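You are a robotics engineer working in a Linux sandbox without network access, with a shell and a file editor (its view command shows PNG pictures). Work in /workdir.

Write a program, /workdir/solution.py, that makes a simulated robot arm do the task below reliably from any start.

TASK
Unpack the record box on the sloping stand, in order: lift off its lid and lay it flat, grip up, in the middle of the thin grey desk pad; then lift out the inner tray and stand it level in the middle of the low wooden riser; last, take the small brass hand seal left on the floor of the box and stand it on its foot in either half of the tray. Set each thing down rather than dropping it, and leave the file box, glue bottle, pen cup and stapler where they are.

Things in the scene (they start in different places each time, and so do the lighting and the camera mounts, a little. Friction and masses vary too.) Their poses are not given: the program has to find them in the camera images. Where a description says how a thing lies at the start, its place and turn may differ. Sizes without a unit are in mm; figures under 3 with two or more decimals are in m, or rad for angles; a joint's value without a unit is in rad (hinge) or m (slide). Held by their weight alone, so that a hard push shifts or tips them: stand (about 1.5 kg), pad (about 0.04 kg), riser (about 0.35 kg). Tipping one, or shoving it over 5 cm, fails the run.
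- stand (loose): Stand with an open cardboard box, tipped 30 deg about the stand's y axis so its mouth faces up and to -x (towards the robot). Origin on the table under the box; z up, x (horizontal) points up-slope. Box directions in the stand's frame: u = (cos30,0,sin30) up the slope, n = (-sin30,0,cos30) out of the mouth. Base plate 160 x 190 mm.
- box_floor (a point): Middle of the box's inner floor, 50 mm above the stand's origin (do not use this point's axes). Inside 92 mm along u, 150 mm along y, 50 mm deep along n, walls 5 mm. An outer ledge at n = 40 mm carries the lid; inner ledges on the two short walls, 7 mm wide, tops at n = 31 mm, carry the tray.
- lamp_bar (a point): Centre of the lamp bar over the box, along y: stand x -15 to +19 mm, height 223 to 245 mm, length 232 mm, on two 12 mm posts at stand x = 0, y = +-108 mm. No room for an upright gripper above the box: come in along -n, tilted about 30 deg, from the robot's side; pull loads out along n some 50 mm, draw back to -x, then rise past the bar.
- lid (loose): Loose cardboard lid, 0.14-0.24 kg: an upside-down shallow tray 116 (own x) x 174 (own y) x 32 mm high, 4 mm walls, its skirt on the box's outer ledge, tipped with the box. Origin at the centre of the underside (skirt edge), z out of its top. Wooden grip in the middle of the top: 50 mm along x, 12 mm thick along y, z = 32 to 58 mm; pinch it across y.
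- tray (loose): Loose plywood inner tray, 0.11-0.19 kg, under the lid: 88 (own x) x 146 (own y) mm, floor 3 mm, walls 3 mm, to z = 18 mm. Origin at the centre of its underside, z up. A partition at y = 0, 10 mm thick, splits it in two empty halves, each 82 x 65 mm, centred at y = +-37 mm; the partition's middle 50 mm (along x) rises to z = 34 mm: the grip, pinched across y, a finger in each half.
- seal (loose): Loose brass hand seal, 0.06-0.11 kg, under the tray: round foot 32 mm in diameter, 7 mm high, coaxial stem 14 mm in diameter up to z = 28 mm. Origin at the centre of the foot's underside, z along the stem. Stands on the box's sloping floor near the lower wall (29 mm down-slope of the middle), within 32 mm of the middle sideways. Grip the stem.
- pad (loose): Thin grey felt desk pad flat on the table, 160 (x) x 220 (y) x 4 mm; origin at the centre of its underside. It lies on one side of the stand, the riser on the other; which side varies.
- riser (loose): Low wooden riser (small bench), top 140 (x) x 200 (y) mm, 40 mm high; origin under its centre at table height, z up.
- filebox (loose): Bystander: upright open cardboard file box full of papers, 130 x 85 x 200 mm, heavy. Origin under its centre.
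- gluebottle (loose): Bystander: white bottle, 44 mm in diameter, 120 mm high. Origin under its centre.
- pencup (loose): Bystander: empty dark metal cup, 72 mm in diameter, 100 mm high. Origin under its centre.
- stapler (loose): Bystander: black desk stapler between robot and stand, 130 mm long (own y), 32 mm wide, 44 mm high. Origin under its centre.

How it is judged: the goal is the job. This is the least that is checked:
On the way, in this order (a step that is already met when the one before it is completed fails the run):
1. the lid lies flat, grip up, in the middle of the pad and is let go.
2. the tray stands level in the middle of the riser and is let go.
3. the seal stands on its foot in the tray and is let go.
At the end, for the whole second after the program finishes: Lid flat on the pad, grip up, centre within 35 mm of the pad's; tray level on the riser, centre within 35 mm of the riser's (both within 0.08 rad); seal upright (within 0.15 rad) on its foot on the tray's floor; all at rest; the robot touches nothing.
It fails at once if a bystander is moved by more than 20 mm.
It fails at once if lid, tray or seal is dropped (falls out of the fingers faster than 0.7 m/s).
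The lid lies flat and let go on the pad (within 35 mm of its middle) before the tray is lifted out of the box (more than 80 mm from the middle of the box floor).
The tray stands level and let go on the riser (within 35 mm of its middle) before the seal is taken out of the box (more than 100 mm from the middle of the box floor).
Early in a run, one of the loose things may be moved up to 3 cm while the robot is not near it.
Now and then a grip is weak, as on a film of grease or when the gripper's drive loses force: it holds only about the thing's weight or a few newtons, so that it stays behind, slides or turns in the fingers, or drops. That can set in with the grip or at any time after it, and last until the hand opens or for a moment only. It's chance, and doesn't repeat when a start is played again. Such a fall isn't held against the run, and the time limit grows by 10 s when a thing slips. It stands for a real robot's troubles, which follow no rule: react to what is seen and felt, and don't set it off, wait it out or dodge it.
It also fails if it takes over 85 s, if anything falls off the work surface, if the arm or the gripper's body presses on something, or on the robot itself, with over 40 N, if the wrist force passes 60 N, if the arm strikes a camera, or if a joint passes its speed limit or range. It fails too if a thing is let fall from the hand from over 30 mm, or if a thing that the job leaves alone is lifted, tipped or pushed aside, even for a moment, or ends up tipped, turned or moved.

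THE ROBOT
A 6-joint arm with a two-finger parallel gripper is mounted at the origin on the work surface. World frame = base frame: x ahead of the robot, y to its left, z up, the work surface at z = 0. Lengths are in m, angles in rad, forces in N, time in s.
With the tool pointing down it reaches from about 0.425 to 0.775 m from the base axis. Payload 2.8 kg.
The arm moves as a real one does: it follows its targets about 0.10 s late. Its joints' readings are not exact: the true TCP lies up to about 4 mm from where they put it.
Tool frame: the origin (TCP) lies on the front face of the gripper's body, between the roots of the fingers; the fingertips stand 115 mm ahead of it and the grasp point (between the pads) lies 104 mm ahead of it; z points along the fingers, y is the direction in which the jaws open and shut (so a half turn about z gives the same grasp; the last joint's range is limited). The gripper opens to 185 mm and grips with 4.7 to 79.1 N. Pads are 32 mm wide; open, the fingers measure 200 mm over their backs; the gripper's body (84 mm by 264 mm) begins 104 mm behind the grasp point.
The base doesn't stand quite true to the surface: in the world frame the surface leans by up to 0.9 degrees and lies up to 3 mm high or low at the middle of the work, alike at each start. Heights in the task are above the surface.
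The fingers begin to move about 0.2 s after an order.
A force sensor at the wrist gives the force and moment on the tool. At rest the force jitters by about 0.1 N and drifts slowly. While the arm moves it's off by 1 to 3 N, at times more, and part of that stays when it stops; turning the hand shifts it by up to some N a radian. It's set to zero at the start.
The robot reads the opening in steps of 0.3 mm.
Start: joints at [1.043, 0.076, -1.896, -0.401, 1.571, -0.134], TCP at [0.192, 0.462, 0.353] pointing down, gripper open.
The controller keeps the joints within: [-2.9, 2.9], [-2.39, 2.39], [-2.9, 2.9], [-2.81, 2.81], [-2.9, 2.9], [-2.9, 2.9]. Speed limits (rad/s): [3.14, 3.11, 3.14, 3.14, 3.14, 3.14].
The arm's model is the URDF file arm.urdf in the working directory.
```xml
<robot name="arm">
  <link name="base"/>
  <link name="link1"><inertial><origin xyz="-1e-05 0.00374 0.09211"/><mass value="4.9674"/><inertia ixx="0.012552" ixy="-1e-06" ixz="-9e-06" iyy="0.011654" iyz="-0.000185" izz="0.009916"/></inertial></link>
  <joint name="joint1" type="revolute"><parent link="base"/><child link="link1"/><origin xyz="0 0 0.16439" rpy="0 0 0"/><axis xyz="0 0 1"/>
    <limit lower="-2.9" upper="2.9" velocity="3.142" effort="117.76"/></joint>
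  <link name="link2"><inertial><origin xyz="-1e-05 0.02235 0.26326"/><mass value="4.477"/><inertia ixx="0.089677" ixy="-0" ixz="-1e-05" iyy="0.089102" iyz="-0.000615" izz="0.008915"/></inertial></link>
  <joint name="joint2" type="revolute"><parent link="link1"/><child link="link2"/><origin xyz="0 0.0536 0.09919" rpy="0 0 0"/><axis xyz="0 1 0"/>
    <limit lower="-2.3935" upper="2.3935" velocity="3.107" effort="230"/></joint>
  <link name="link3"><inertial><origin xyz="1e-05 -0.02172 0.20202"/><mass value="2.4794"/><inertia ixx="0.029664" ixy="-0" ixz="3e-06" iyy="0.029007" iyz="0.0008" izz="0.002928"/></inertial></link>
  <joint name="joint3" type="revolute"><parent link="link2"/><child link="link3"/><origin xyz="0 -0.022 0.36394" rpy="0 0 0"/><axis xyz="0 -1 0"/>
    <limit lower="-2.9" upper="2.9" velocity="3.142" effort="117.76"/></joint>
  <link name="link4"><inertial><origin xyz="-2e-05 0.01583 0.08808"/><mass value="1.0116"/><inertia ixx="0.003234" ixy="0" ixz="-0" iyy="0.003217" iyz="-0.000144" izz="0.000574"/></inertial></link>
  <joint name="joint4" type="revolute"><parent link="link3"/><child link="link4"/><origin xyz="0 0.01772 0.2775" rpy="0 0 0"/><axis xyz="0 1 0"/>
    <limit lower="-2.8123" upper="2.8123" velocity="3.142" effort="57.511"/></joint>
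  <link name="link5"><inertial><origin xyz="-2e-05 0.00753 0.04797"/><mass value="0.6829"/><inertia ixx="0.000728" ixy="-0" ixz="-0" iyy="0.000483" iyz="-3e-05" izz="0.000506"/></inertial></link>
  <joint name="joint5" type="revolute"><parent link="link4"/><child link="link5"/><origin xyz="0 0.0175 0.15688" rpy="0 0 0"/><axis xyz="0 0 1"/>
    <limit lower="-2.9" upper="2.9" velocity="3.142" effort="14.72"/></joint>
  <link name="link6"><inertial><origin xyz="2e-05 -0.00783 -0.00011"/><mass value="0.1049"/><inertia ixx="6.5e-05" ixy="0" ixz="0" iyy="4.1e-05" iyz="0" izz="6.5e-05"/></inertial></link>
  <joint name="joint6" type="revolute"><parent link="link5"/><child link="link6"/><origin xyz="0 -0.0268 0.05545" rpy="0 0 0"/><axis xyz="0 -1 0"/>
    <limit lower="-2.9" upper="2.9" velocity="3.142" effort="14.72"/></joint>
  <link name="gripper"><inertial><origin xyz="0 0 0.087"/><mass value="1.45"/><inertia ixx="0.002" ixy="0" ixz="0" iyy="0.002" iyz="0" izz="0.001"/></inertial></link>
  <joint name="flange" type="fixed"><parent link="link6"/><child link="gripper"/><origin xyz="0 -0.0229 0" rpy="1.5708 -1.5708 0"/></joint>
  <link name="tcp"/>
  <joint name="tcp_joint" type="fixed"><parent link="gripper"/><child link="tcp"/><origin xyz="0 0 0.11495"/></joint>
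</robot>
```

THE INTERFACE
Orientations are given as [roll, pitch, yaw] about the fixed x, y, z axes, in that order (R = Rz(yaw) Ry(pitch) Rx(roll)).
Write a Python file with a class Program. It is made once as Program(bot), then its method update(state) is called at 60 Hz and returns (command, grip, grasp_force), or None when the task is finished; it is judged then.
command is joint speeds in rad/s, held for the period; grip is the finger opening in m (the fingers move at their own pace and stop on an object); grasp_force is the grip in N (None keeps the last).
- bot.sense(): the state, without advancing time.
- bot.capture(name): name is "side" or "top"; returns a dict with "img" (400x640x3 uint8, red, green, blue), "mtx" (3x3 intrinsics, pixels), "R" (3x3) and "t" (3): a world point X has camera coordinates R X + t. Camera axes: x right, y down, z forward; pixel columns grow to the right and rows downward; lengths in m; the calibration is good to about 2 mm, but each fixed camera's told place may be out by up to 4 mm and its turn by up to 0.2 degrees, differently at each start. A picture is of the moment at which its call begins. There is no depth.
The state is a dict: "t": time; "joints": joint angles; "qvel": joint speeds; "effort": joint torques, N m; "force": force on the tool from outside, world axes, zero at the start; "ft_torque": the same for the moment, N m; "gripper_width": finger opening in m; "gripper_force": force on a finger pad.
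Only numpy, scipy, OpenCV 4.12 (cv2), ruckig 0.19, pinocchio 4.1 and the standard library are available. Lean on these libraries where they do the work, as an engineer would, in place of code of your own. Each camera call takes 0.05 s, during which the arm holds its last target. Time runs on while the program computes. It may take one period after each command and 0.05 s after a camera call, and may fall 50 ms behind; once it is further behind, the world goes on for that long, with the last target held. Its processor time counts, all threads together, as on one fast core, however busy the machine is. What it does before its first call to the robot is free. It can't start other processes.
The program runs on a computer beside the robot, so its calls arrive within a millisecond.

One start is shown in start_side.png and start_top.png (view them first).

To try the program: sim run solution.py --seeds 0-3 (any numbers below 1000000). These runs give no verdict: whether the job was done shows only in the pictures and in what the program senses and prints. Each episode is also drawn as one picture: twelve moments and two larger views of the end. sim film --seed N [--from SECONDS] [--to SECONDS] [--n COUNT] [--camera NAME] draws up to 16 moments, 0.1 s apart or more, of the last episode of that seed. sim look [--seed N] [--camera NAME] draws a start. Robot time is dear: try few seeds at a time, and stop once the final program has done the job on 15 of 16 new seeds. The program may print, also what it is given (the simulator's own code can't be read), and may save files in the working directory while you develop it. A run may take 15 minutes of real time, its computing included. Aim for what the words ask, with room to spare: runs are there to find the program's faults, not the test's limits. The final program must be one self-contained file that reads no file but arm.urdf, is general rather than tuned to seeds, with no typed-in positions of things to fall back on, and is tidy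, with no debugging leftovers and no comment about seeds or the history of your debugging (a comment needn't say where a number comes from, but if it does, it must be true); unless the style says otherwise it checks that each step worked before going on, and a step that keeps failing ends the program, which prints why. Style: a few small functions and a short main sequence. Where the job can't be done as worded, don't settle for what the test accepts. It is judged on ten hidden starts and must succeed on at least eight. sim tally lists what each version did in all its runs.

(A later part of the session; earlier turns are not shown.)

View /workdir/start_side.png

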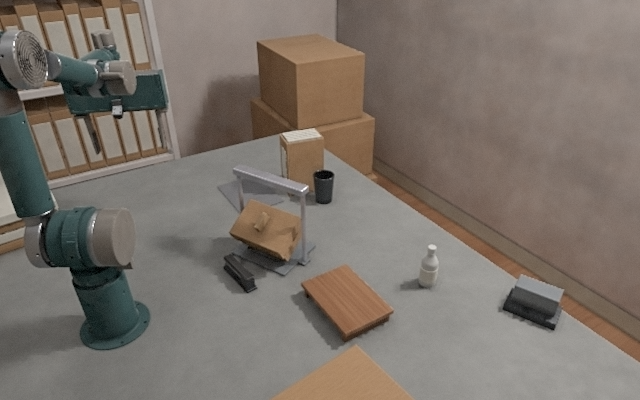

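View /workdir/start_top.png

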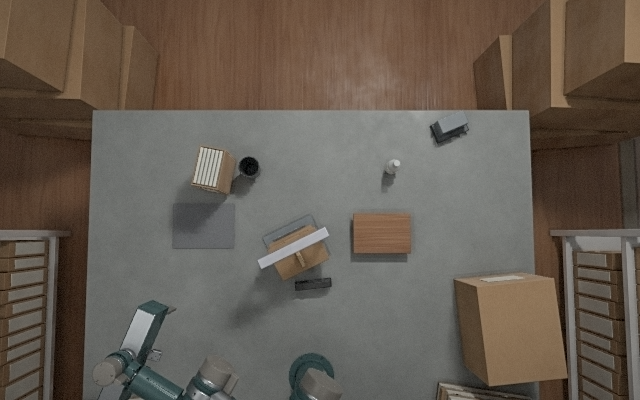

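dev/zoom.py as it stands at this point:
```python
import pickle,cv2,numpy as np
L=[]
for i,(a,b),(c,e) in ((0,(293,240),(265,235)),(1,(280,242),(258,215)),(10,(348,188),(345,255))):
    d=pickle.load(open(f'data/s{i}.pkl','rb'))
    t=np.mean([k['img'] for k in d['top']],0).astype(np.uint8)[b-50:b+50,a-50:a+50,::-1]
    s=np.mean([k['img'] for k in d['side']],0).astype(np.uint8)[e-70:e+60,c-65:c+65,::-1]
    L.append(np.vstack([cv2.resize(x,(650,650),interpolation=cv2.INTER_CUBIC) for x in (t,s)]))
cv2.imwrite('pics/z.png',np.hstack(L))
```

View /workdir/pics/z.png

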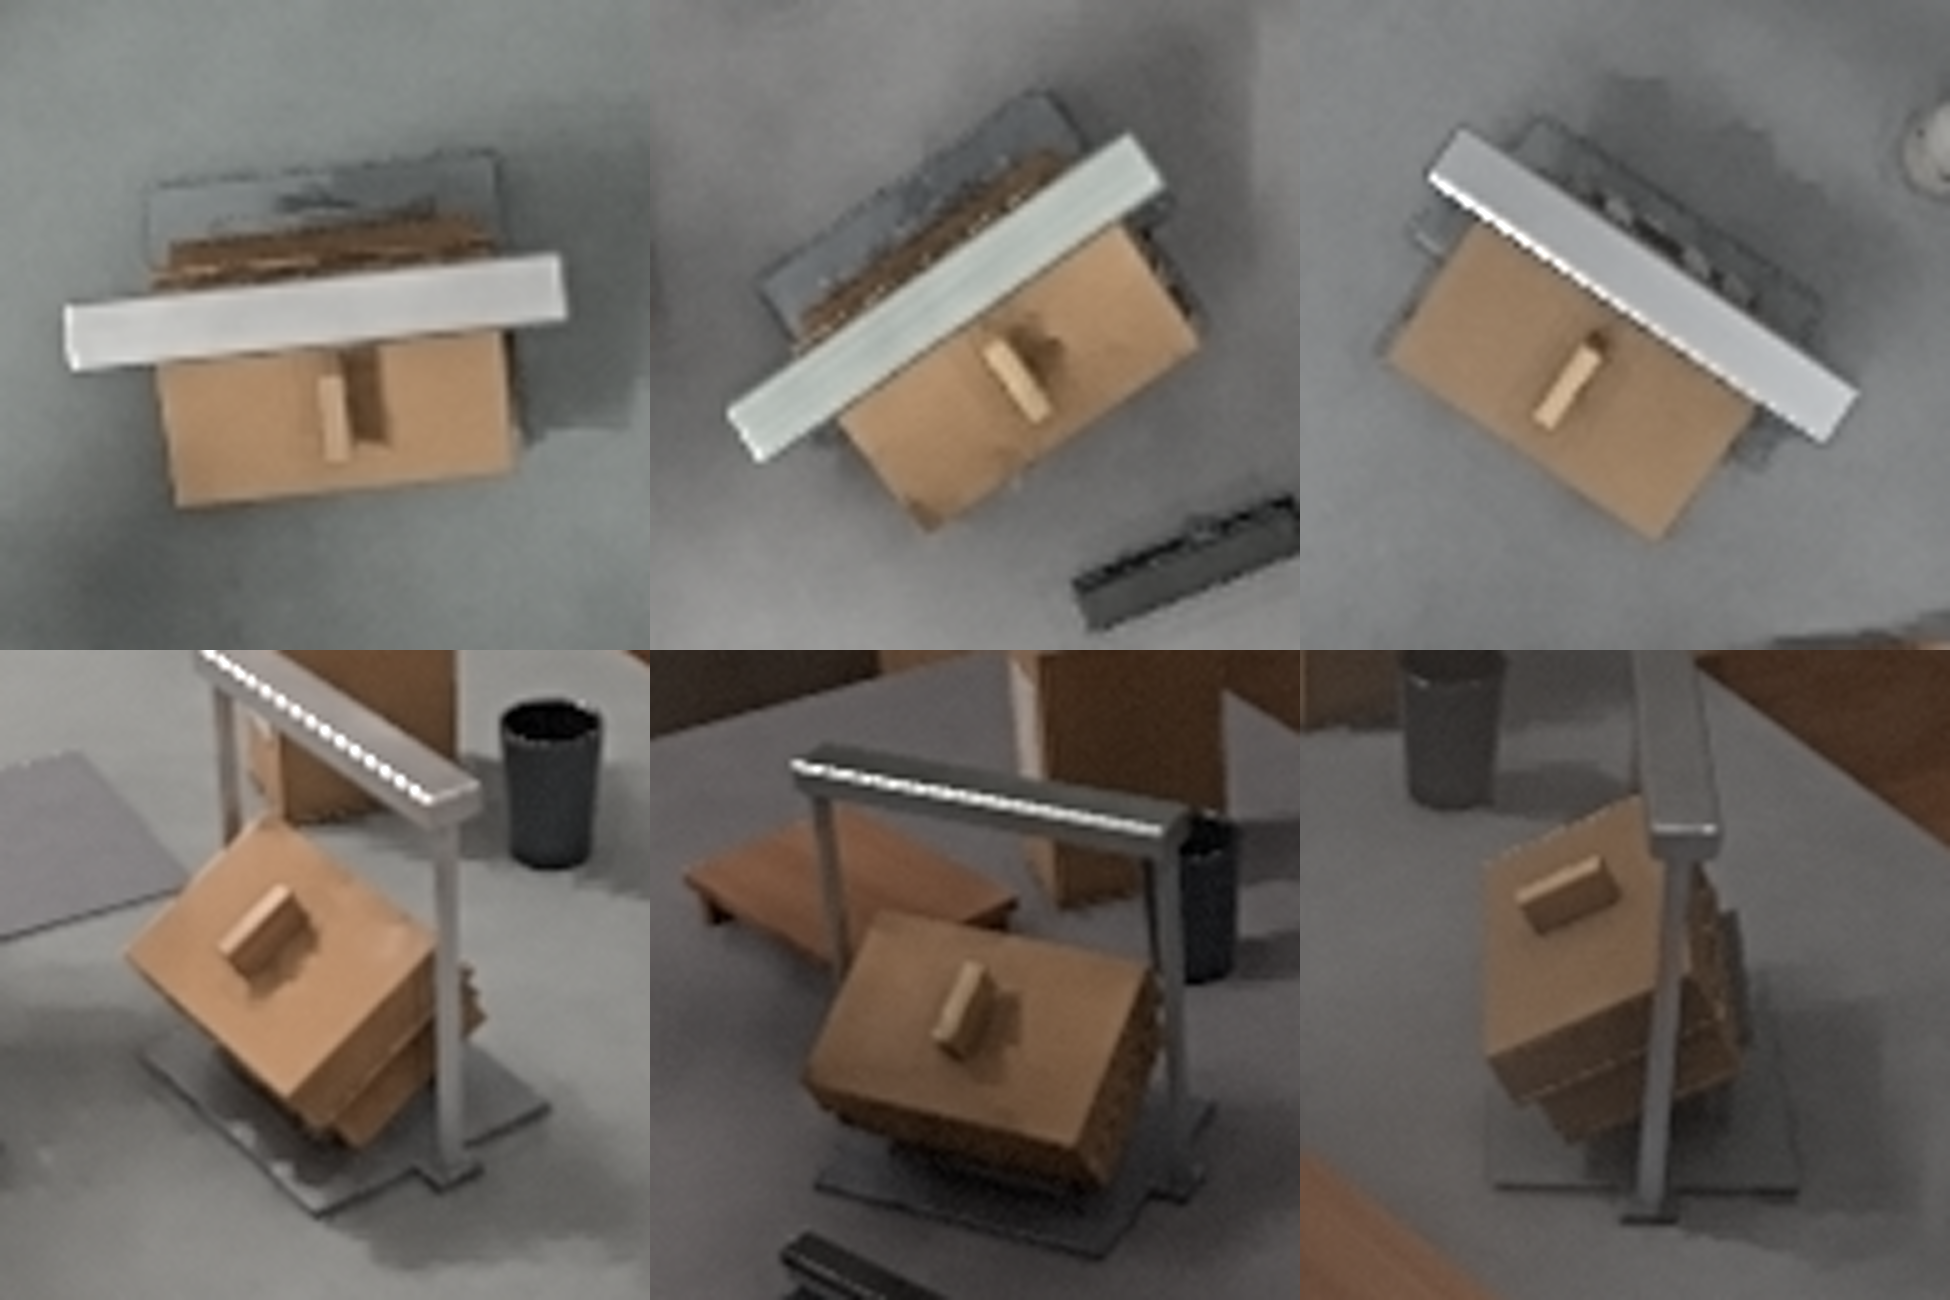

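```bash
cd /workdir; cat > dev/vis.py <<'E'
import cv2, numpy as np
from scipy.spatial.transform import Rotation
cv2.setNumThreads(1)
SLOPE = np.radians(30)

def pose(xyz=(0,0,0), yaw=0., tilt=0.):
    T=np.eye(4); T[:3,:3]=Rotation.from_euler('ZY',[yaw,-tilt]).as_matrix(); T[:3,3]=xyz; return T
def apply(T,p): return np.asarray(p)@T[:3,:3].T+T[:3,3]
BOX=pose((0,0,.05),tilt=SLOPE)
def block(x,y,z,frame=np.eye(4)):
    lo,hi=np.array([x,y,z],float).T/1000
    return frame@pose((lo+hi)/2),(hi-lo)/2
def pm(a): return (-a,a)
def moved(shape,T): return [(T@F,h) for F,h in shape]
LID=[block(pm(58),pm(87),(0,32)),block(pm(25),pm(6),(32,58))]
FRAME=[block((-15,19),pm(116),(223,245)),block(pm(6),(102,114),(6,223)),block(pm(6),(-114,-102),(6,223)),block(pm(80),pm(95),(0,6))]
BOXS=[block(pm(51),pm(80),(-5,50),BOX)]
PAD=[block(pm(80),pm(110),(3.9,4))]
RISER=[block(pm(70),pm(100),(30,40))]
FILEBOX=[block(pm(65),pm(42.5),(0,200))]

class View:
    def __init__(s,shots):
        k=shots[0]; s.K,s.R,s.t=k['mtx'],k['R'],k['t']; s.eye=-s.R.T@s.t
        s.rgb=np.mean([k['img'] for k in shots],0,dtype=np.float32)
        s.f=cv2.transform(cv2.log(s.rgb+10),np.array([[1/3,1/3,1/3],[2,-2,0],[1,1,-2]],np.float32))
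    def project(s,p):
        c=(p@s.R.T+s.t)@s.K.T; return c[...,:2]/c[...,2:]
    def sample(s,uv):
        uv=uv.astype(np.float32); return cv2.remap(s.f,uv[...,0],uv[...,1],cv2.INTER_LINEAR,borderMode=cv2.BORDER_REPLICATE)
    def plan(s,T,nx,ny,cell):
        G=T[:,[1,0,3]]@np.array([[cell,0,-cell*ny],[0,cell,-cell*nx],[0,0,1]])
        H=s.K@np.c_[s.R,s.t]@G
        return cv2.warpPerspective(s.f,H,(2*ny+1,2*nx+1),flags=cv2.INTER_LINEAR|cv2.WARP_INVERSE_MAP,borderMode=cv2.BORDER_REPLICATE)

def rect_search(view,size,z,centre,reach,yaws,soft=.03,warm=None,cell=.004):
    a,b=(int(round(d/2/cell)) for d in size)
    out=[]
    for yaw in yaws:
        T=pose((*centre,z),yaw)
        c,s_=abs(np.cos(yaw)),abs(np.sin(yaw))
        nx=int((reach[0]*c+reach[1]*s_)/cell)+a; ny=int((reach[0]*s_+reach[1]*c)/cell)+b
        f=view.plan(T,nx,ny,cell)
        def strength(dx,dy,k,side):
            g=cv2.blur(cv2.Sobel(f,-1,dx,dy,ksize=1),k)
            m=cv2.transform(g*g,np.ones((1,3),np.float32))
            return cv2.blur(m/(m+soft**2),side)
        ex=strength(0,1,(7,1),(2*b-3,1)); ey=strength(1,0,(1,7),(1,2*a-3))
        sc=ex[:-2*a,b:-b]*ex[2*a:,b:-b]*ey[a:-a,:-2*b]*ey[a:-a,2*b:]
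        if warm is not None:
            w=cv2.blur(f[...,2],(2*b-1,2*a-1))[a:-a,b:-b]
            sc=sc*((w>warm[0])&(w<warm[1]))
        _,v,_,(j,i)=cv2.minMaxLoc(sc)
        p=apply(T,[(i+a-nx)*cell,(j+b-ny)*cell,-z])
        out.append((v**.25,p,yaw))
    out.sort(key=lambda o:-o[0])
    return out

def edges(shape,step=.008):
    P,D=[],[]
    for F,h in shape:
        for ax in range(3):
            n=int(2*h[ax]/step)
            if n<2: continue
            for s1 in(-1,1):
                for s2 in(-1,1):
                    p=np.zeros((n,3)); p[:,ax]=(np.arange(n)+.5)/n*2-1; p[:,(ax+1)%3]=s1; p[:,(ax+2)%3]=s2
                    P.append(apply(F,p*h)); D.append(np.tile(F[:3,ax],(n,1)))
    return np.vstack(P),np.vstack(D)
def hidden(p,eye,blocks):
    F=np.array([b[0] for b in blocks]); h=np.array([b[1] for b in blocks])[:,None]-2e-4
    o=(p-F[:,None,:3,3])@F[:,:3,:3]; d=(eye-p)@F[:,:3,:3]+1e-12
    t1,t2=(-h-o)/d,(h-o)/d
    near,far=np.minimum(t1,t2).max(2),np.maximum(t1,t2).min(2)
    return ((near<far)&(far>0)&(h>0).all(2)).any(0)

def fit(views,shape,T,sig,others=(),widths=(2.5,2,1.5,1.2,1,.8,.8,.7,.7),soft=.06):
    P,D=edges(shape); x=np.zeros(6+2*len(views)); T=T.copy()
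    prior=1/np.r_[sig,[1.2]*(2*len(views))]**2
    off=np.arange(-6,6.01,.5)
    vis=[~hidden(apply(T,P),v.eye,moved(shape,T)+list(others)) for v in views]
    for w in widths:
        A=np.diag(prior); g=-prior*x; sc=[]
        for k,v in enumerate(views):
            p=apply(T,P[vis[k]]); d=D[vis[k]]@T[:3,:3].T
            uv=v.project(p); J=np.stack([v.project(p+e*1e-4)-uv for e in np.eye(3)],-1)/1e-4
            tan=np.einsum('nij,nj->ni',J,d); tan/=np.linalg.norm(tan,axis=1,keepdims=True); nrm=tan[:,::-1]*[1,-1]
            uv=uv+x[6+2*k:8+2*k]
            line=uv[:,None]+off[:,None]*nrm[:,None]
            prof=sum(v.sample(line+s*tan[:,None]) for s in(-1,0,1))/3
            m=np.linalg.norm(prof[:,2:]-prof[:,:-2],axis=2); o=off[1:-1]
            top=cv2.dilate(m,np.ones((1,7),np.uint8))
            e=(m/(top+1e-9))**4*m*m/(m*m+soft**2)
            wt=e*np.exp(-.5*(o/w)**2); tot=wt.sum(1); r=(wt@o)/(tot+1e-9); c=tot/(tot+.5)
            Jn=np.einsum('ni,nij->nj',nrm,J)
            M=np.zeros((len(p),len(x))); M[:,:3]=Jn; M[:,3:6]=np.cross(p-T[:3,3],Jn); M[:,6+2*k:8+2*k]=nrm
            A+=(M.T*c)@M; g+=(M.T*c)@r; sc.append(e[:,abs(o)<.6].max(1).mean())
        dx=np.linalg.solve(A,g); x+=dx
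        T[:3,3]+=dx[:3]; T[:3,:3]=Rotation.from_rotvec(dx[3:6]).as_matrix()@T[:3,:3]
    return T,np.array(sc),x[6:]

def draw(v,shape,T,off=(0,0),S=6,R=55,others=()):
    P,_=edges(shape,.004); p=apply(T,P); p=p[~hidden(p,v.eye,moved(shape,T)+list(others))]; uv=v.project(p)+off
    c=np.round(v.project(apply(T,P).mean(0))).astype(int)
    im=cv2.getRectSubPix(np.clip(v.rgb[...,::-1]*1.3,0,255).astype(np.uint8),(2*R+1,2*R+1),(float(c[0]),float(c[1]))); im=cv2.resize(im,None,fx=S,fy=S,interpolation=cv2.INTER_CUBIC)
    for q in (uv-c+R+.5)*S-.5: cv2.circle(im,tuple(np.round(q).astype(int)),1,(0,255,0),-1)
    return im
E
cat > dev/t1.py <<'E'
import sys,pickle,time; sys.path.insert(0,'dev')
from vis import *
np.set_printoptions(precision=3,suppress=True,linewidth=200)
ims=[]
for i in range(16):
    d=pickle.load(open(f'data/s{i}.pkl','rb')); V=[View(d[c][:2]) for c in('top','side')]
    print('seed',i)
    for name,shape,size,z,warm in(('stand',FRAME+BOXS+moved(LID,BOX@pose((-.002,0,.04))),(.034,.232),.245,(-.4,.3)),('pad',PAD,(.16,.22),.004,(-.5,.3)),('riser',RISER,(.14,.2),.04,(.5,3)),('file',FILEBOX,(.13,.085),.2,(.0,3))):
        t=time.process_time()
        o=rect_search(V[0],size,z,(.6,0),(.3,.55),np.radians(np.arange(-45,46,3)),warm=warm,soft=.03 if name=='pad' else .15)
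        sec=max([s for s,p,y in o if np.linalg.norm(p-o[0][1])>.03]+[0])
        t1=time.process_time()
        T,sc,off=fit(V,shape,pose(o[0][1],o[0][2]),[.02,.02,.004,.005,.005,.1],soft=.03 if name=='pad' else .06)
        print('  %-6s %.2f/%.2f'%(name,o[0][0],sec),o[0][1][:2],T[:3,3],np.degrees(Rotation.from_matrix(T[:3,:3]).as_euler('xyz')).round(1),sc,off.round(1),'%.2f %.2f'%(t1-t,time.process_time()-t1))
        if name=='stand' and i in(0,1,10): ims.append(np.vstack([draw(v,shape,T,off[2*k:2*k+2],R=52) for k,v in enumerate(V)]))
cv2.imwrite('pics/z.png',np.hstack(ims))
E
OMP_NUM_THREADS=1 python3 dev/t1.py
```

View /workdir/pics/z.png

```text
seed 0
  stand  0.92/0.67 [0.489 0.061] [0.483 0.06  0.   ] [0.3 0.3 5.4] [0.741 0.667] [-0.8 -0.8 -0.5  0.3] 0.17 0.04
  pad    0.97/0.87 [0.432 0.42 ] [0.427 0.415 0.005] [ 0.3 -0.  -1.9] [0.963 0.845] [-1.  -1.4 -0.4  0.4] 0.16 0.02
  riser  0.89/0.00 [ 0.497 -0.398] [ 0.494 -0.4   -0.003] [-0.1  0.1  3. ] [0.851 0.581] [-0.1 -0.6 -0.2  1.2] 0.15 0.01
  file   0.81/0.72 [0.649 0.336] [0.649 0.337 0.003] [  0.1  -0.3 -10.5] [0.336 0.319] [ 0.6 -1.9 -1.3 -0.6] 0.14 0.02
seed 1
  stand  0.93/0.63 [0.485 0.126] [ 0.488  0.122 -0.002] [ 0.2  0.1 33.6] [0.76 0.62] [-1.2  1.1  0.7  0.3] 0.16 0.04
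  pad    0.84/0.80 [ 0.542 -0.396] [ 0.548 -0.398  0.002] [-0.5 -0.1 -5.4] [0.611 0.418] [-1.   1.1  1.5  1.5] 0.18 0.02
  riser  0.88/0.00 [0.515 0.419] [ 0.516  0.419 -0.001] [-0.1 -0.1 10.8] [0.902 0.596] [-0.5  0.4  0.7  0.6] 0.15 0.01
  file   0.82/0.79 [0.696 0.343] [0.694 0.338 0.002] [ -0.1  -0.2 -22.5] [0.439 0.413] [-0.9  0.2  1.1  0.1] 0.13 0.01
seed 2
  stand  0.89/0.63 [0.654 0.062] [ 0.654  0.065 -0.002] [  0.3   0.3 -12.1] [0.647 0.764] [ 0.5 -0.2 -1.4 -1.2] 0.15 0.03
  pad    0.90/0.85 [0.836 0.342] [0.833 0.341 0.002] [  0.1  -0.2 -14.4] [0.561 0.503] [-0.6 -0.8 -0.3  0.2] 0.14 0.02
  riser  0.89/0.37 [0.615 0.352] [0.615 0.355 0.001] [-0.  -0.   6.2] [0.935 0.862] [ 0.5 -0.6 -0.8 -0.4] 0.14 0.02
  file   0.79/0.75 [0.81  0.357] [ 0.809  0.354 -0.001] [ -0.2  -0.3 -25.4] [0.38 0.44] [ 1.3 -0.9 -0.6  0. ] 0.15 0.01
seed 3
  stand  0.63/0.61 [0.685 0.168] [0.683 0.167 0.   ] [ -0.2   0.3 -28.5] [0.222 0.327] [ 0.4  0.9  0.2 -0.2] 0.15 0.03
  pad    0.86/0.81 [0.528 0.273] [0.529 0.267 0.007] [ 0.3  0.  -4.7] [0.816 0.854] [-1.5 -1.   0.3  1.2] 0.18 0.02
  riser  0.87/0.00 [ 0.334 -0.266] [ 0.336 -0.264  0.   ] [-0.2  0.  -4.4] [0.92  0.809] [ 1.   0.4 -0.1  0.4] 0.16 0.01
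  file   0.91/0.63 [0.723 0.319] [ 0.727  0.319 -0.002] [ 0.2 -0.2 -1.1] [0.743 0.653] [-0.6  0.   0.2 -0.6] 0.15 0.01
seed 4
  stand  0.69/0.63 [ 0.697 -0.03 ] [ 0.696 -0.027 -0.003] [ 0.3  0.3 -5.7] [0.654 0.623] [ 0.2  0.4 -0.8 -0.7] 0.16 0.03
  pad    0.94/0.84 [ 0.363 -0.213] [ 0.359 -0.218  0.008] [-0.1 -0.2  2.2] [0.898 0.717] [-2.1 -1.4  0.6 -0.1] 0.17 0.02
  riser  0.87/0.00 [0.572 0.284] [0.571 0.283 0.002] [ 0.   0.  -8.8] [0.884 0.842] [ 0.2 -0.3 -0.3 -0. ] 0.17 0.01
  file   0.72/0.72 [0.662 0.014] [ 0.672  0.016 -0.002] [ 0.  -0.2 -3.9] [0.4   0.248] [ 0.6 -1.7 -1.   0.6] 0.16 0.01
seed 5
  stand  0.86/0.65 [0.482 0.131] [ 0.479  0.134 -0.   ] [  0.2   0.2 -13.7] [0.712 0.691] [ 0.4 -0.1  0.2 -0.9] 0.16 0.03
  pad    0.90/0.84 [0.762 0.28 ] [0.756 0.279 0.001] [-0.2  0.1 20.1] [0.549 0.555] [-0.   0.3  0.4  1. ] 0.17 0.02
  riser  0.86/0.35 [ 0.548 -0.361] [ 0.546 -0.363  0.   ] [ -0.1  -0.1 -10.2] [0.897 0.798] [-0.2  0.   0.1  0.3] 0.17 0.01
  file   0.74/0.70 [0.708 0.333] [0.716 0.336 0.001] [ 0.3  0.  17.9] [0.783 0.795] [ 0.2  0.4 -0.5 -0.9] 0.16 0.01
seed 6
  stand  0.74/0.63 [ 0.641 -0.034] [ 0.642 -0.031 -0.001] [  0.2  -0.3 -28.3] [0.712 0.666] [ 1.1  0.1 -0.2 -1.4] 0.16 0.03
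  pad    0.86/0.75 [0.333 0.254] [0.336 0.248 0.01 ] [ 0.1 -0.3 -1.7] [0.675 0.69 ] [-1.2 -0.7  0.7 -0.7] 0.18 0.02
  riser  0.85/0.00 [ 0.516 -0.268] [ 0.516 -0.265  0.002] [-0.1 -0.1 -0.1] [0.884 0.712] [ 0.5 -0.3 -0.2 -0.2] 0.17 0.01
  file   0.72/0.69 [0.653 0.283] [ 0.652  0.287 -0.005] [ -0.    0.  -12.5] [0.441 0.474] [ 0.7 -0.5 -0.8  1.1] 0.16 0.01
seed 7
  stand  0.74/0.61 [0.585 0.122] [ 0.582  0.125 -0.001] [ 0.   0.1 -7.5] [0.722 0.709] [ 0.6 -0.6 -0.8 -1.1] 0.14 0.03
  pad    0.89/0.86 [0.472 0.447] [0.465 0.441 0.01 ] [ 0.6  0.  11.2] [0.852 0.758] [-0.8 -1.4 -0.7  0.6] 0.16 0.02
  riser  0.86/0.00 [ 0.461 -0.441] [ 0.459 -0.439 -0.001] [ -0.1   0.  -10.5] [0.917 0.398] [ 1.1 -0.7 -0.6  0.4] 0.15 0.02
  file   0.80/0.70 [0.7   0.357] [ 0.704  0.359 -0.001] [ 0.4 -0.  10.6] [0.768 0.571] [ 0.4 -0.1 -1.  -1.7] 0.15 0.01
seed 8
  stand  0.85/0.61 [ 0.548 -0.011] [ 0.544 -0.014  0.   ] [-0.   0.3  2. ] [0.735 0.615] [-0.7 -0.7 -0.2  0.6] 0.16 0.03
  pad    0.82/0.81 [ 0.489 -0.322] [ 0.494 -0.325  0.004] [-0.1  0.   3.2] [0.664 0.539] [-1.2 -0.2  0.2  0.7] 0.16 0.02
  riser  0.89/0.00 [0.381 0.361] [ 0.38   0.361 -0.001] [-0.1  0.  -5.2] [0.928 0.864] [ 0.1 -0.  -0.1  0.5] 0.15 0.01
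  file   0.78/0.73 [0.674 0.307] [0.673 0.311 0.005] [  0.1  -0.2 -14.6] [0.439 0.692] [ 1.8 -0.3 -0.9 -2.8] 0.15 0.02
seed 9
  stand  0.75/0.66 [ 0.629 -0.076] [ 0.627 -0.07  -0.005] [ -0.    0.1 -10.8] [0.642 0.64 ] [ 1.7 -1.6 -1.4 -0.2] 0.16 0.03
  pad    0.91/0.85 [0.759 0.312] [ 0.756  0.311 -0.001] [ 0.1 -0.3 20.2] [0.528 0.409] [-0.7 -0.7 -0.1  0.1] 0.18 0.02
  riser  0.86/0.33 [0.516 0.375] [0.51  0.377 0.   ] [ 0.   0.1 10.8] [0.888 0.845] [ 0.6 -1.4 -1.6  0.3] 0.17 0.01
  file   0.72/0.67 [0.713 0.337] [0.713 0.34  0.   ] [ 0.2 -0.2 16.1] [0.419 0.284] [-0.3 -0.4 -0.5 -0.5] 0.11 0.02
seed 10
  stand  0.69/0.66 [ 0.642 -0.118] [ 0.64  -0.116 -0.002] [  0.1   0.4 -32.6] [0.6   0.667] [ 1.3  0.1 -0.4 -1. ] 0.14 0.02
  pad    0.95/0.81 [0.509 0.423] [0.504 0.421 0.009] [ 0.3 -0.2  9.1] [0.918 0.799] [-0.5 -1.4 -0.6 -0.4] 0.14 0.02
  riser  0.85/0.00 [ 0.382 -0.226] [ 0.383 -0.223  0.002] [ 0.   0.1 10.4] [0.91  0.781] [ 0.6  0.1 -0.4 -0.2] 0.16 0.01
  file   0.78/0.63 [0.723 0.333] [0.724 0.334 0.   ] [ 0.4  0.1 -5.1] [0.714 0.668] [ 0.5 -0.2 -1.1 -1.5] 0.15 0.02
seed 11
  stand  0.59/0.57 [0.02  0.429] [0.02  0.429 0.   ] [-0.3  0.  22.5] [0.248 0.191] [ 0.2 -0.   0.3  0.1] 0.16 0.04
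  pad    0.91/0.84 [0.354 0.408] [0.353 0.399 0.011] [ 0.6 -0.   1.1] [0.893 0.775] [-1.4 -0.2  0.8 -0.5] 0.16 0.02
  riser  0.89/0.00 [ 0.408 -0.276] [ 0.407 -0.278  0.002] [-0.  -0.1 -0.3] [0.938 0.744] [-0.1  0.8  0.6 -0.7] 0.14 0.01
  file   0.72/0.70 [0.44  0.076] [0.44  0.075 0.001] [ 0.1 -0.1 -2.7] [0.548 0.289] [-0.2  0.1  0.3 -0. ] 0.16 0.01
seed 12
  stand  0.93/0.72 [0.563 0.055] [ 0.56   0.061 -0.004] [0.2 0.4 8.8] [0.773 0.586] [ 0.9 -0.1 -1.4 -0.6] 0.17 0.03
  pad    0.92/0.77 [0.567 0.333] [0.559 0.333 0.008] [ 0.1 -0.  -7.2] [0.888 0.724] [-0.  -1.9 -1.3  1. ] 0.20 0.02
  riser  0.88/0.00 [ 0.421 -0.377] [ 0.419 -0.376 -0.   ] [0.1 0.1 8.6] [0.924 0.561] [-0.2 -1.  -0.6  0. ] 0.16 0.01
  file   0.78/0.67 [0.747 0.414] [0.748 0.413 0.002] [ -0.2  -0.2 -12.1] [0.646 0.702] [ 0.5 -1.4 -1.  -0.2] 0.16 0.02
seed 13
  stand  0.85/0.61 [0.707 0.141] [ 0.704  0.139 -0.001] [ 0.2  0.3 16.4] [0.566 0.659] [-0.7 -0.7 -1.3  0. ] 0.17 0.04
  pad    0.89/0.85 [ 0.48  -0.396] [ 0.477 -0.396  0.003] [-0.4  0.1 -0.2] [0.747 0.515] [ 0.  -0.9 -0.1  1.9] 0.18 0.02
  riser  0.84/0.23 [0.448 0.196] [0.447 0.196 0.   ] [0.1 0.  0.7] [0.906 0.818] [ 0.2 -0.9 -0.7  0.1] 0.16 0.02
  file   0.82/0.72 [0.59  0.441] [0.59  0.44  0.002] [ 0.2 -0.1  3.1] [0.79  0.772] [ 0.  -1.1 -0.7 -0.7] 0.14 0.01
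seed 14
  stand  0.64/0.63 [ 0.831 -0.488] [ 0.835 -0.485  0.001] [ 0.2 -0.1 25.4] [0.154 0.159] [ 2.3  0.4 -0.6 -0.7] 0.13 0.02
  pad    0.95/0.86 [ 0.562 -0.35 ] [ 0.561 -0.357  0.002] [ 0.1  0.2 -4.7] [0.928 0.859] [-1.4 -0.4 -0.   1. ] 0.14 0.02
  riser  0.83/0.00 [0.501 0.402] [0.504 0.403 0.   ] [ 0.  0. -2.] [0.886 0.763] [-0.1 -0.   0.   0.4] 0.20 0.01
  file   0.73/0.68 [0.709 0.381] [ 0.714  0.379 -0.001] [0.1 0.  2.1] [0.691 0.769] [-0.5  0.2  0.3 -0.7] 0.19 0.02
seed 15
  stand  0.90/0.62 [0.569 0.145] [ 0.568  0.146 -0.003] [0.2 0.  7.5] [0.635 0.609] [-0.4 -0.1 -0.1 -0.5] 0.14 0.03
  pad    0.84/0.77 [0.522 0.441] [0.521 0.437 0.003] [ 0.3 -0.1  9.8] [0.706 0.596] [-0.8 -0.3  0.5  0.4] 0.15 0.02
  riser  0.81/0.17 [ 0.536 -0.296] [ 0.534 -0.297 -0.002] [ 0.1  0.2 10.5] [0.901 0.771] [-0.6 -0.2 -0.1  0.6] 0.18 0.01
  file   0.70/0.61 [0.721 0.359] [ 0.728  0.358 -0.001] [-0.  -0.1  1.3] [0.572 0.659] [-0.3  0.3  0.5 -0.1] 0.16 0.02
```

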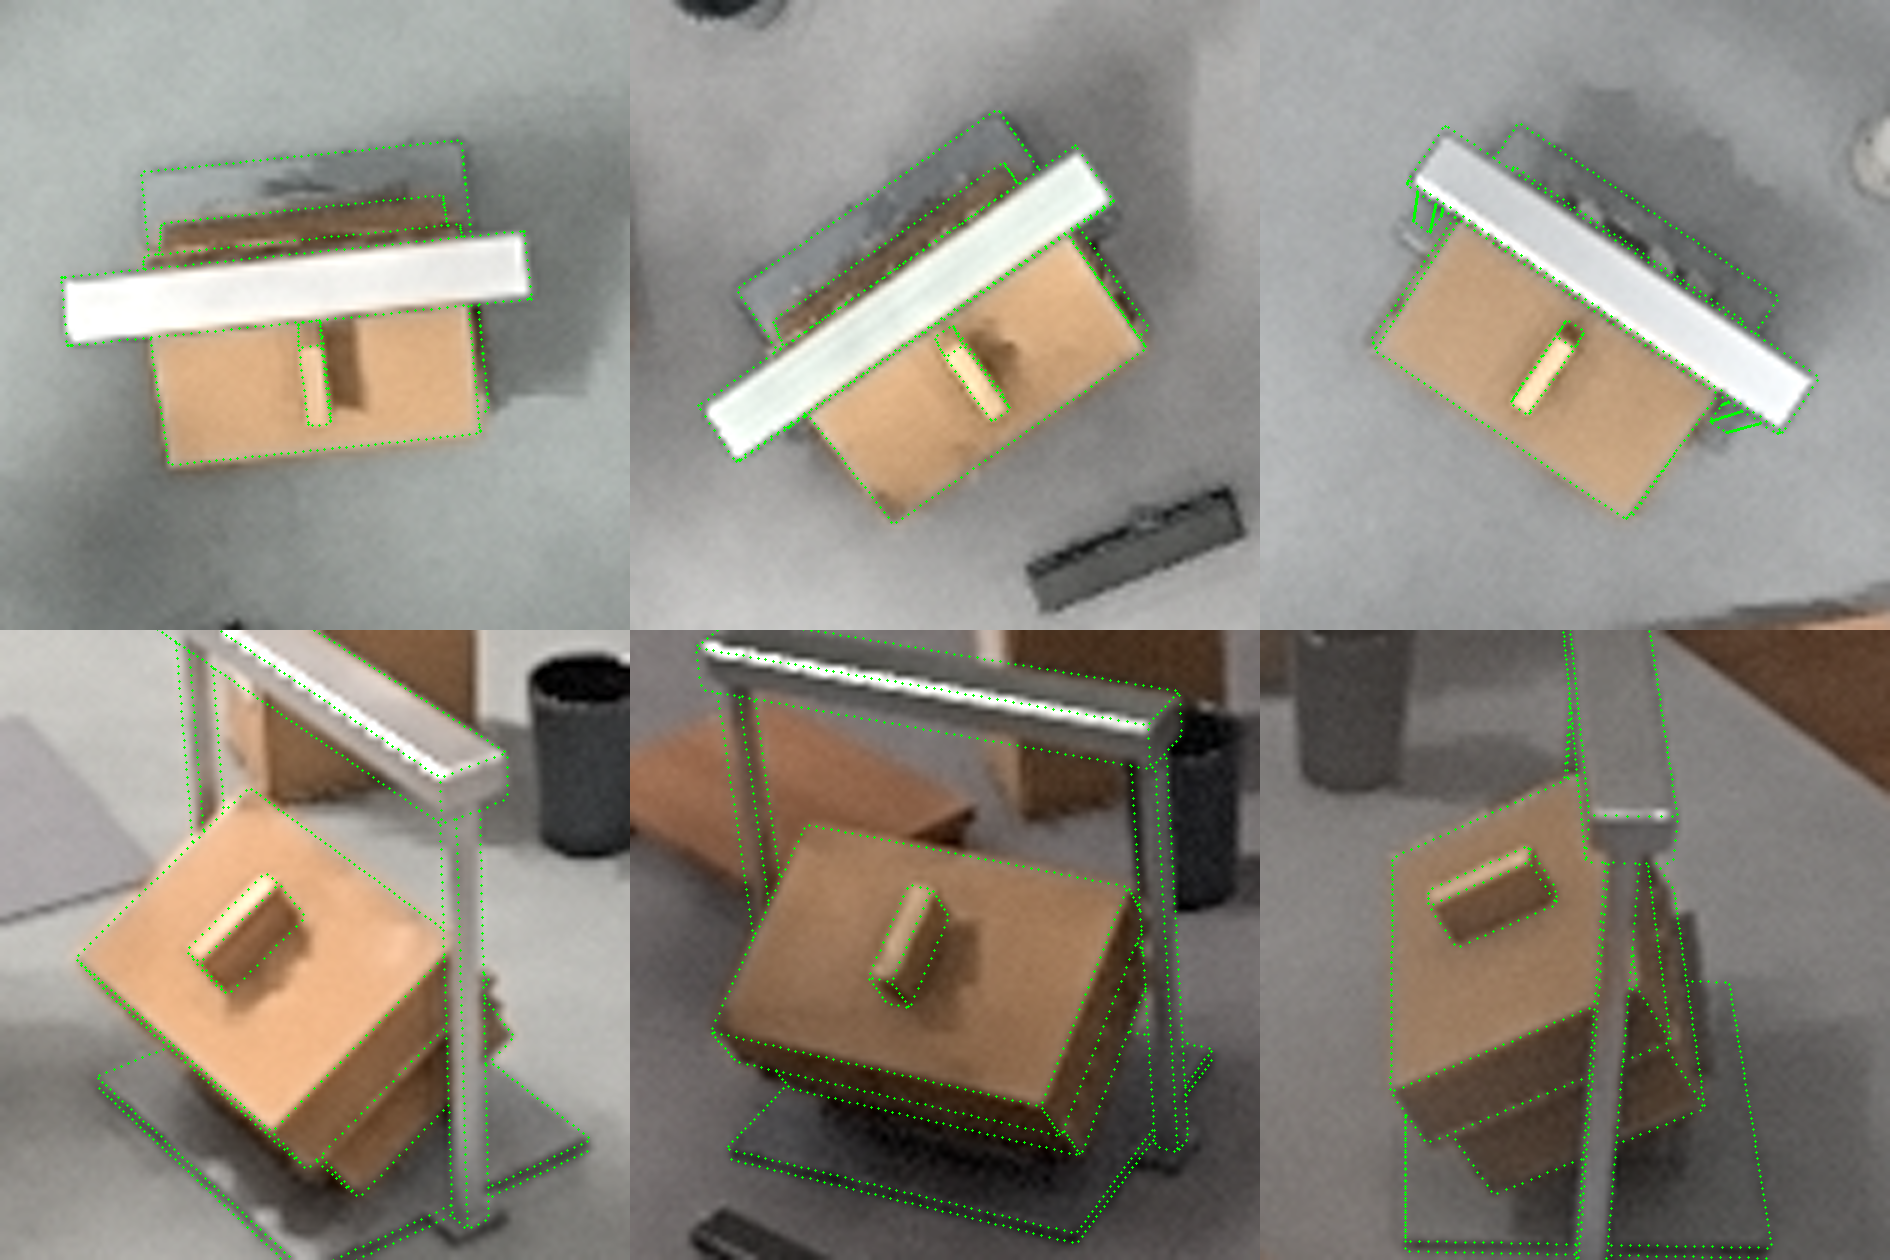

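```bash
cd /workdir; cat > dev/kin.py <<'E'
import sys; sys.path.insert(0,'dev')
from vis import *
import pinocchio as pin
np.set_printoptions(precision=3,suppress=True,linewidth=200)
M=pin.buildModelFromUrdf('arm.urdf'); D=M.createData(); F=M.getFrameId('tcp')
# hand frame: origin fingertip centre, z back along fingers (up), x fwd
def fk(q):
    pin.framesForwardKinematics(M,D,q); return D.oMf[F].homogeneous
q0=np.array([1.043, 0.076, -1.896, -0.401, 1.571, -0.134])
print(fk(q0))
def ik(T,q):
    q=q.copy(); T=pin.SE3(T)
    for i in range(200):
        J=pin.computeFrameJacobian(M,D,q,F); pin.framesForwardKinematics(M,D,q)
        e=pin.log6(D.oMf[F].actInv(T)).vector
        if np.linalg.norm(e)<1e-6: return q
        d=np.linalg.solve(J.T@J+1e-5*np.eye(6),J.T@e); q+=d*min(1,.2/abs(d).max())
    return q*np.nan
for flip in (np.diag([1,-1,-1,1.]),np.diag([-1,1,-1,1.])):
    print(ik(pose((.5,0,.3))@flip,q0))
flip=np.diag([-1,1,-1,1.]) if abs(ik(pose((.5,0,.3))@np.diag([-1,1,-1,1.]),q0)[5])<1.6 else np.diag([1,-1,-1,1.])
for s in [(.47,.07,-1),(.483,.06,5.4),(.488,.122,33.6),(.479,.134,-13.7),(.544,-.014,2),(.64,-.116,-32),(.70,.14,16)]:
    S=pose((s[0],s[1],0),np.radians(s[2])); print(s)
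    for tilt in (30,25,20,15):
        r=[]
        for u,n in ((0,86),(0,111),(0,50),(0,85),(-22,15),(-22,75)):
            p=apply(S@BOX,np.array([u,0,n])/1e3)
            q=ik(pose(p,np.radians(s[2]),np.radians(tilt))@pose((0,0,.104))@flip,np.array([0,.1,-2.2,-1,1.57,0]))
            r.append(q[2])
        print('  ',tilt,np.array(r),q)
for z in (.02,.1,.2,.3): print(z,ik(pose((.425,0,z+.104))@flip,q0),ik(pose((.775,0,z+.104))@flip,q0))
E
python3 dev/kin.py
```

```text
[[ 0.384  0.923 -0.     0.192]
 [ 0.923 -0.384 -0.     0.462]
 [-0.    -0.    -1.     0.353]
 [ 0.     0.     0.     1.   ]]
[-0.134  0.153 -2.026 -0.608  1.571 -0.134]
[-0.134  0.153 -2.026 -0.608  1.571 -3.276]
(0.47, 0.07, -1)
   30 [-2.922 -2.994 -2.812 -2.919 -2.744 -2.969] [ 0.023  1.415 -2.969 -3.337  1.55   0.035]
   25 [-2.864 -2.899 -2.789 -2.863 -2.753 -2.932] [ 0.02   1.066 -2.932 -2.863  1.555  0.034]
   20 [-2.782 -2.797 -2.734 -2.781 -2.729 -2.857] [ 0.018  0.734 -2.857 -2.369  1.559  0.033]
   15 [-2.689 -2.693 -2.659 -2.689 -2.677 -2.765] [ 0.016  0.493 -2.765 -1.95   1.562  0.032]
(0.483, 0.06, 5.4)
   30 [-2.887 -2.952 -2.783 -2.884 -2.72  -2.935] [-0.085  1.316 -2.935 -3.197  1.66  -0.156]
   25 [-2.828 -2.863 -2.754 -2.827 -2.722 -2.894] [-0.073  0.99  -2.894 -2.744  1.641 -0.152]
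   20 [-2.748 -2.764 -2.698 -2.747 -2.694 -2.82 ] [-0.062  0.696 -2.82  -2.29   1.624 -0.147]
   15 [-2.655 -2.662 -2.623 -2.654 -2.64  -2.73 ] [-0.052  0.483 -2.73  -1.902  1.609 -0.142]
(0.488, 0.122, 33.6)
   30 [-2.793 -2.826 -2.719 -2.791 -2.681 -2.845] [-0.155  0.962 -2.845 -2.639  1.915 -0.67 ]
   25 [-2.727 -2.745 -2.675 -2.726 -2.661 -2.787] [-0.113  0.734 -2.787 -2.293  1.846 -0.652]
   20 [-2.65  -2.659 -2.614 -2.649 -2.62  -2.715] [-0.074  0.554 -2.715 -1.978  1.782 -0.631]
   15 [-2.565 -2.569 -2.541 -2.565 -2.562 -2.633] [-0.038  0.426 -2.633 -1.703  1.723 -0.608]
(0.479, 0.134, -13.7)
   30 [-2.729 -2.759 -2.664 -2.727 -2.624 -2.765] [ 0.353  0.931 -2.765 -2.572  1.288  0.527]
   25 [-2.685 -2.703 -2.639 -2.685 -2.621 -2.733] [ 0.32   0.744 -2.733 -2.282  1.345  0.516]
   20 [-2.625 -2.632 -2.593 -2.624 -2.595 -2.68 ] [ 0.289  0.578 -2.68  -1.993  1.398  0.501]
   15 [-2.552 -2.554 -2.532 -2.552 -2.55  -2.613] [ 0.26   0.449 -2.613 -1.723  1.447  0.484]
(0.544, -0.014, 2)
   30 [-2.655 -2.702 -2.572 -2.653 -2.532 -2.698] [-0.248  0.943 -2.698 -2.576  1.711 -0.247]
   25 [-2.605 -2.639 -2.539 -2.603 -2.52  -2.658] [-0.233  0.761 -2.658 -2.271  1.683 -0.243]
   20 [-2.536 -2.56  -2.485 -2.535 -2.484 -2.597] [-0.218  0.606 -2.597 -1.971  1.656 -0.238]
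   15 [-2.454 -2.47  -2.414 -2.453 -2.429 -2.52 ] [-0.204  0.488 -2.52  -1.692  1.632 -0.231]
(0.64, -0.116, -32)
   30 [-2.209 -2.249 -2.141 -2.207 -2.118 -2.249] [-0.171  0.815 -2.249 -1.984  1.381  0.34 ]
   25 [-2.167 -2.2   -2.108 -2.166 -2.098 -2.214] [-0.187  0.73  -2.214 -1.783  1.417  0.339]
   20 [-2.109 -2.136 -2.058 -2.108 -2.06  -2.163] [-0.202  0.659 -2.163 -1.58   1.451  0.336]
   15 [-2.037 -2.06  -1.993 -2.036 -2.006 -2.096] [-0.217  0.606 -2.096 -1.379  1.484  0.331]
(0.7, 0.14, 16)
   30 [-2.023 -2.071 -1.944 -2.021 -1.923 -2.07 ] [ 0.04   0.851 -2.07  -1.861  1.69  -0.208]
   25 [-1.973 -2.015 -1.902 -1.971 -1.893 -2.027] [ 0.049  0.782 -2.027 -1.664  1.667 -0.209]
   20 [-1.907 -1.944 -1.843 -1.905 -1.845 -1.967] [ 0.058  0.727 -1.967 -1.464  1.646 -0.209]
   15 [-1.825 -1.858 -1.768 -1.824 -1.78  -1.891] [ 0.066  0.689 -1.891 -1.265  1.626 -0.206]
0.02 [-0.158  0.589 -2.534 -1.553  1.571 -0.158] [-0.086  1.088 -1.027 -0.545  1.571 -0.086]
0.1 [-0.158  0.235 -2.449 -1.113  1.571 -0.158] [-0.086  0.973 -0.965 -0.368  1.571 -0.086]
0.2 [-0.158 -0.056 -2.234 -0.607  1.571 -0.158] [-0.086  0.892 -0.763 -0.085  1.571 -0.086]
0.3 [-0.158 -0.18  -1.943 -0.192  1.571 -0.158] [-0.086  0.975 -0.223  0.372  1.571 -0.086]
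```

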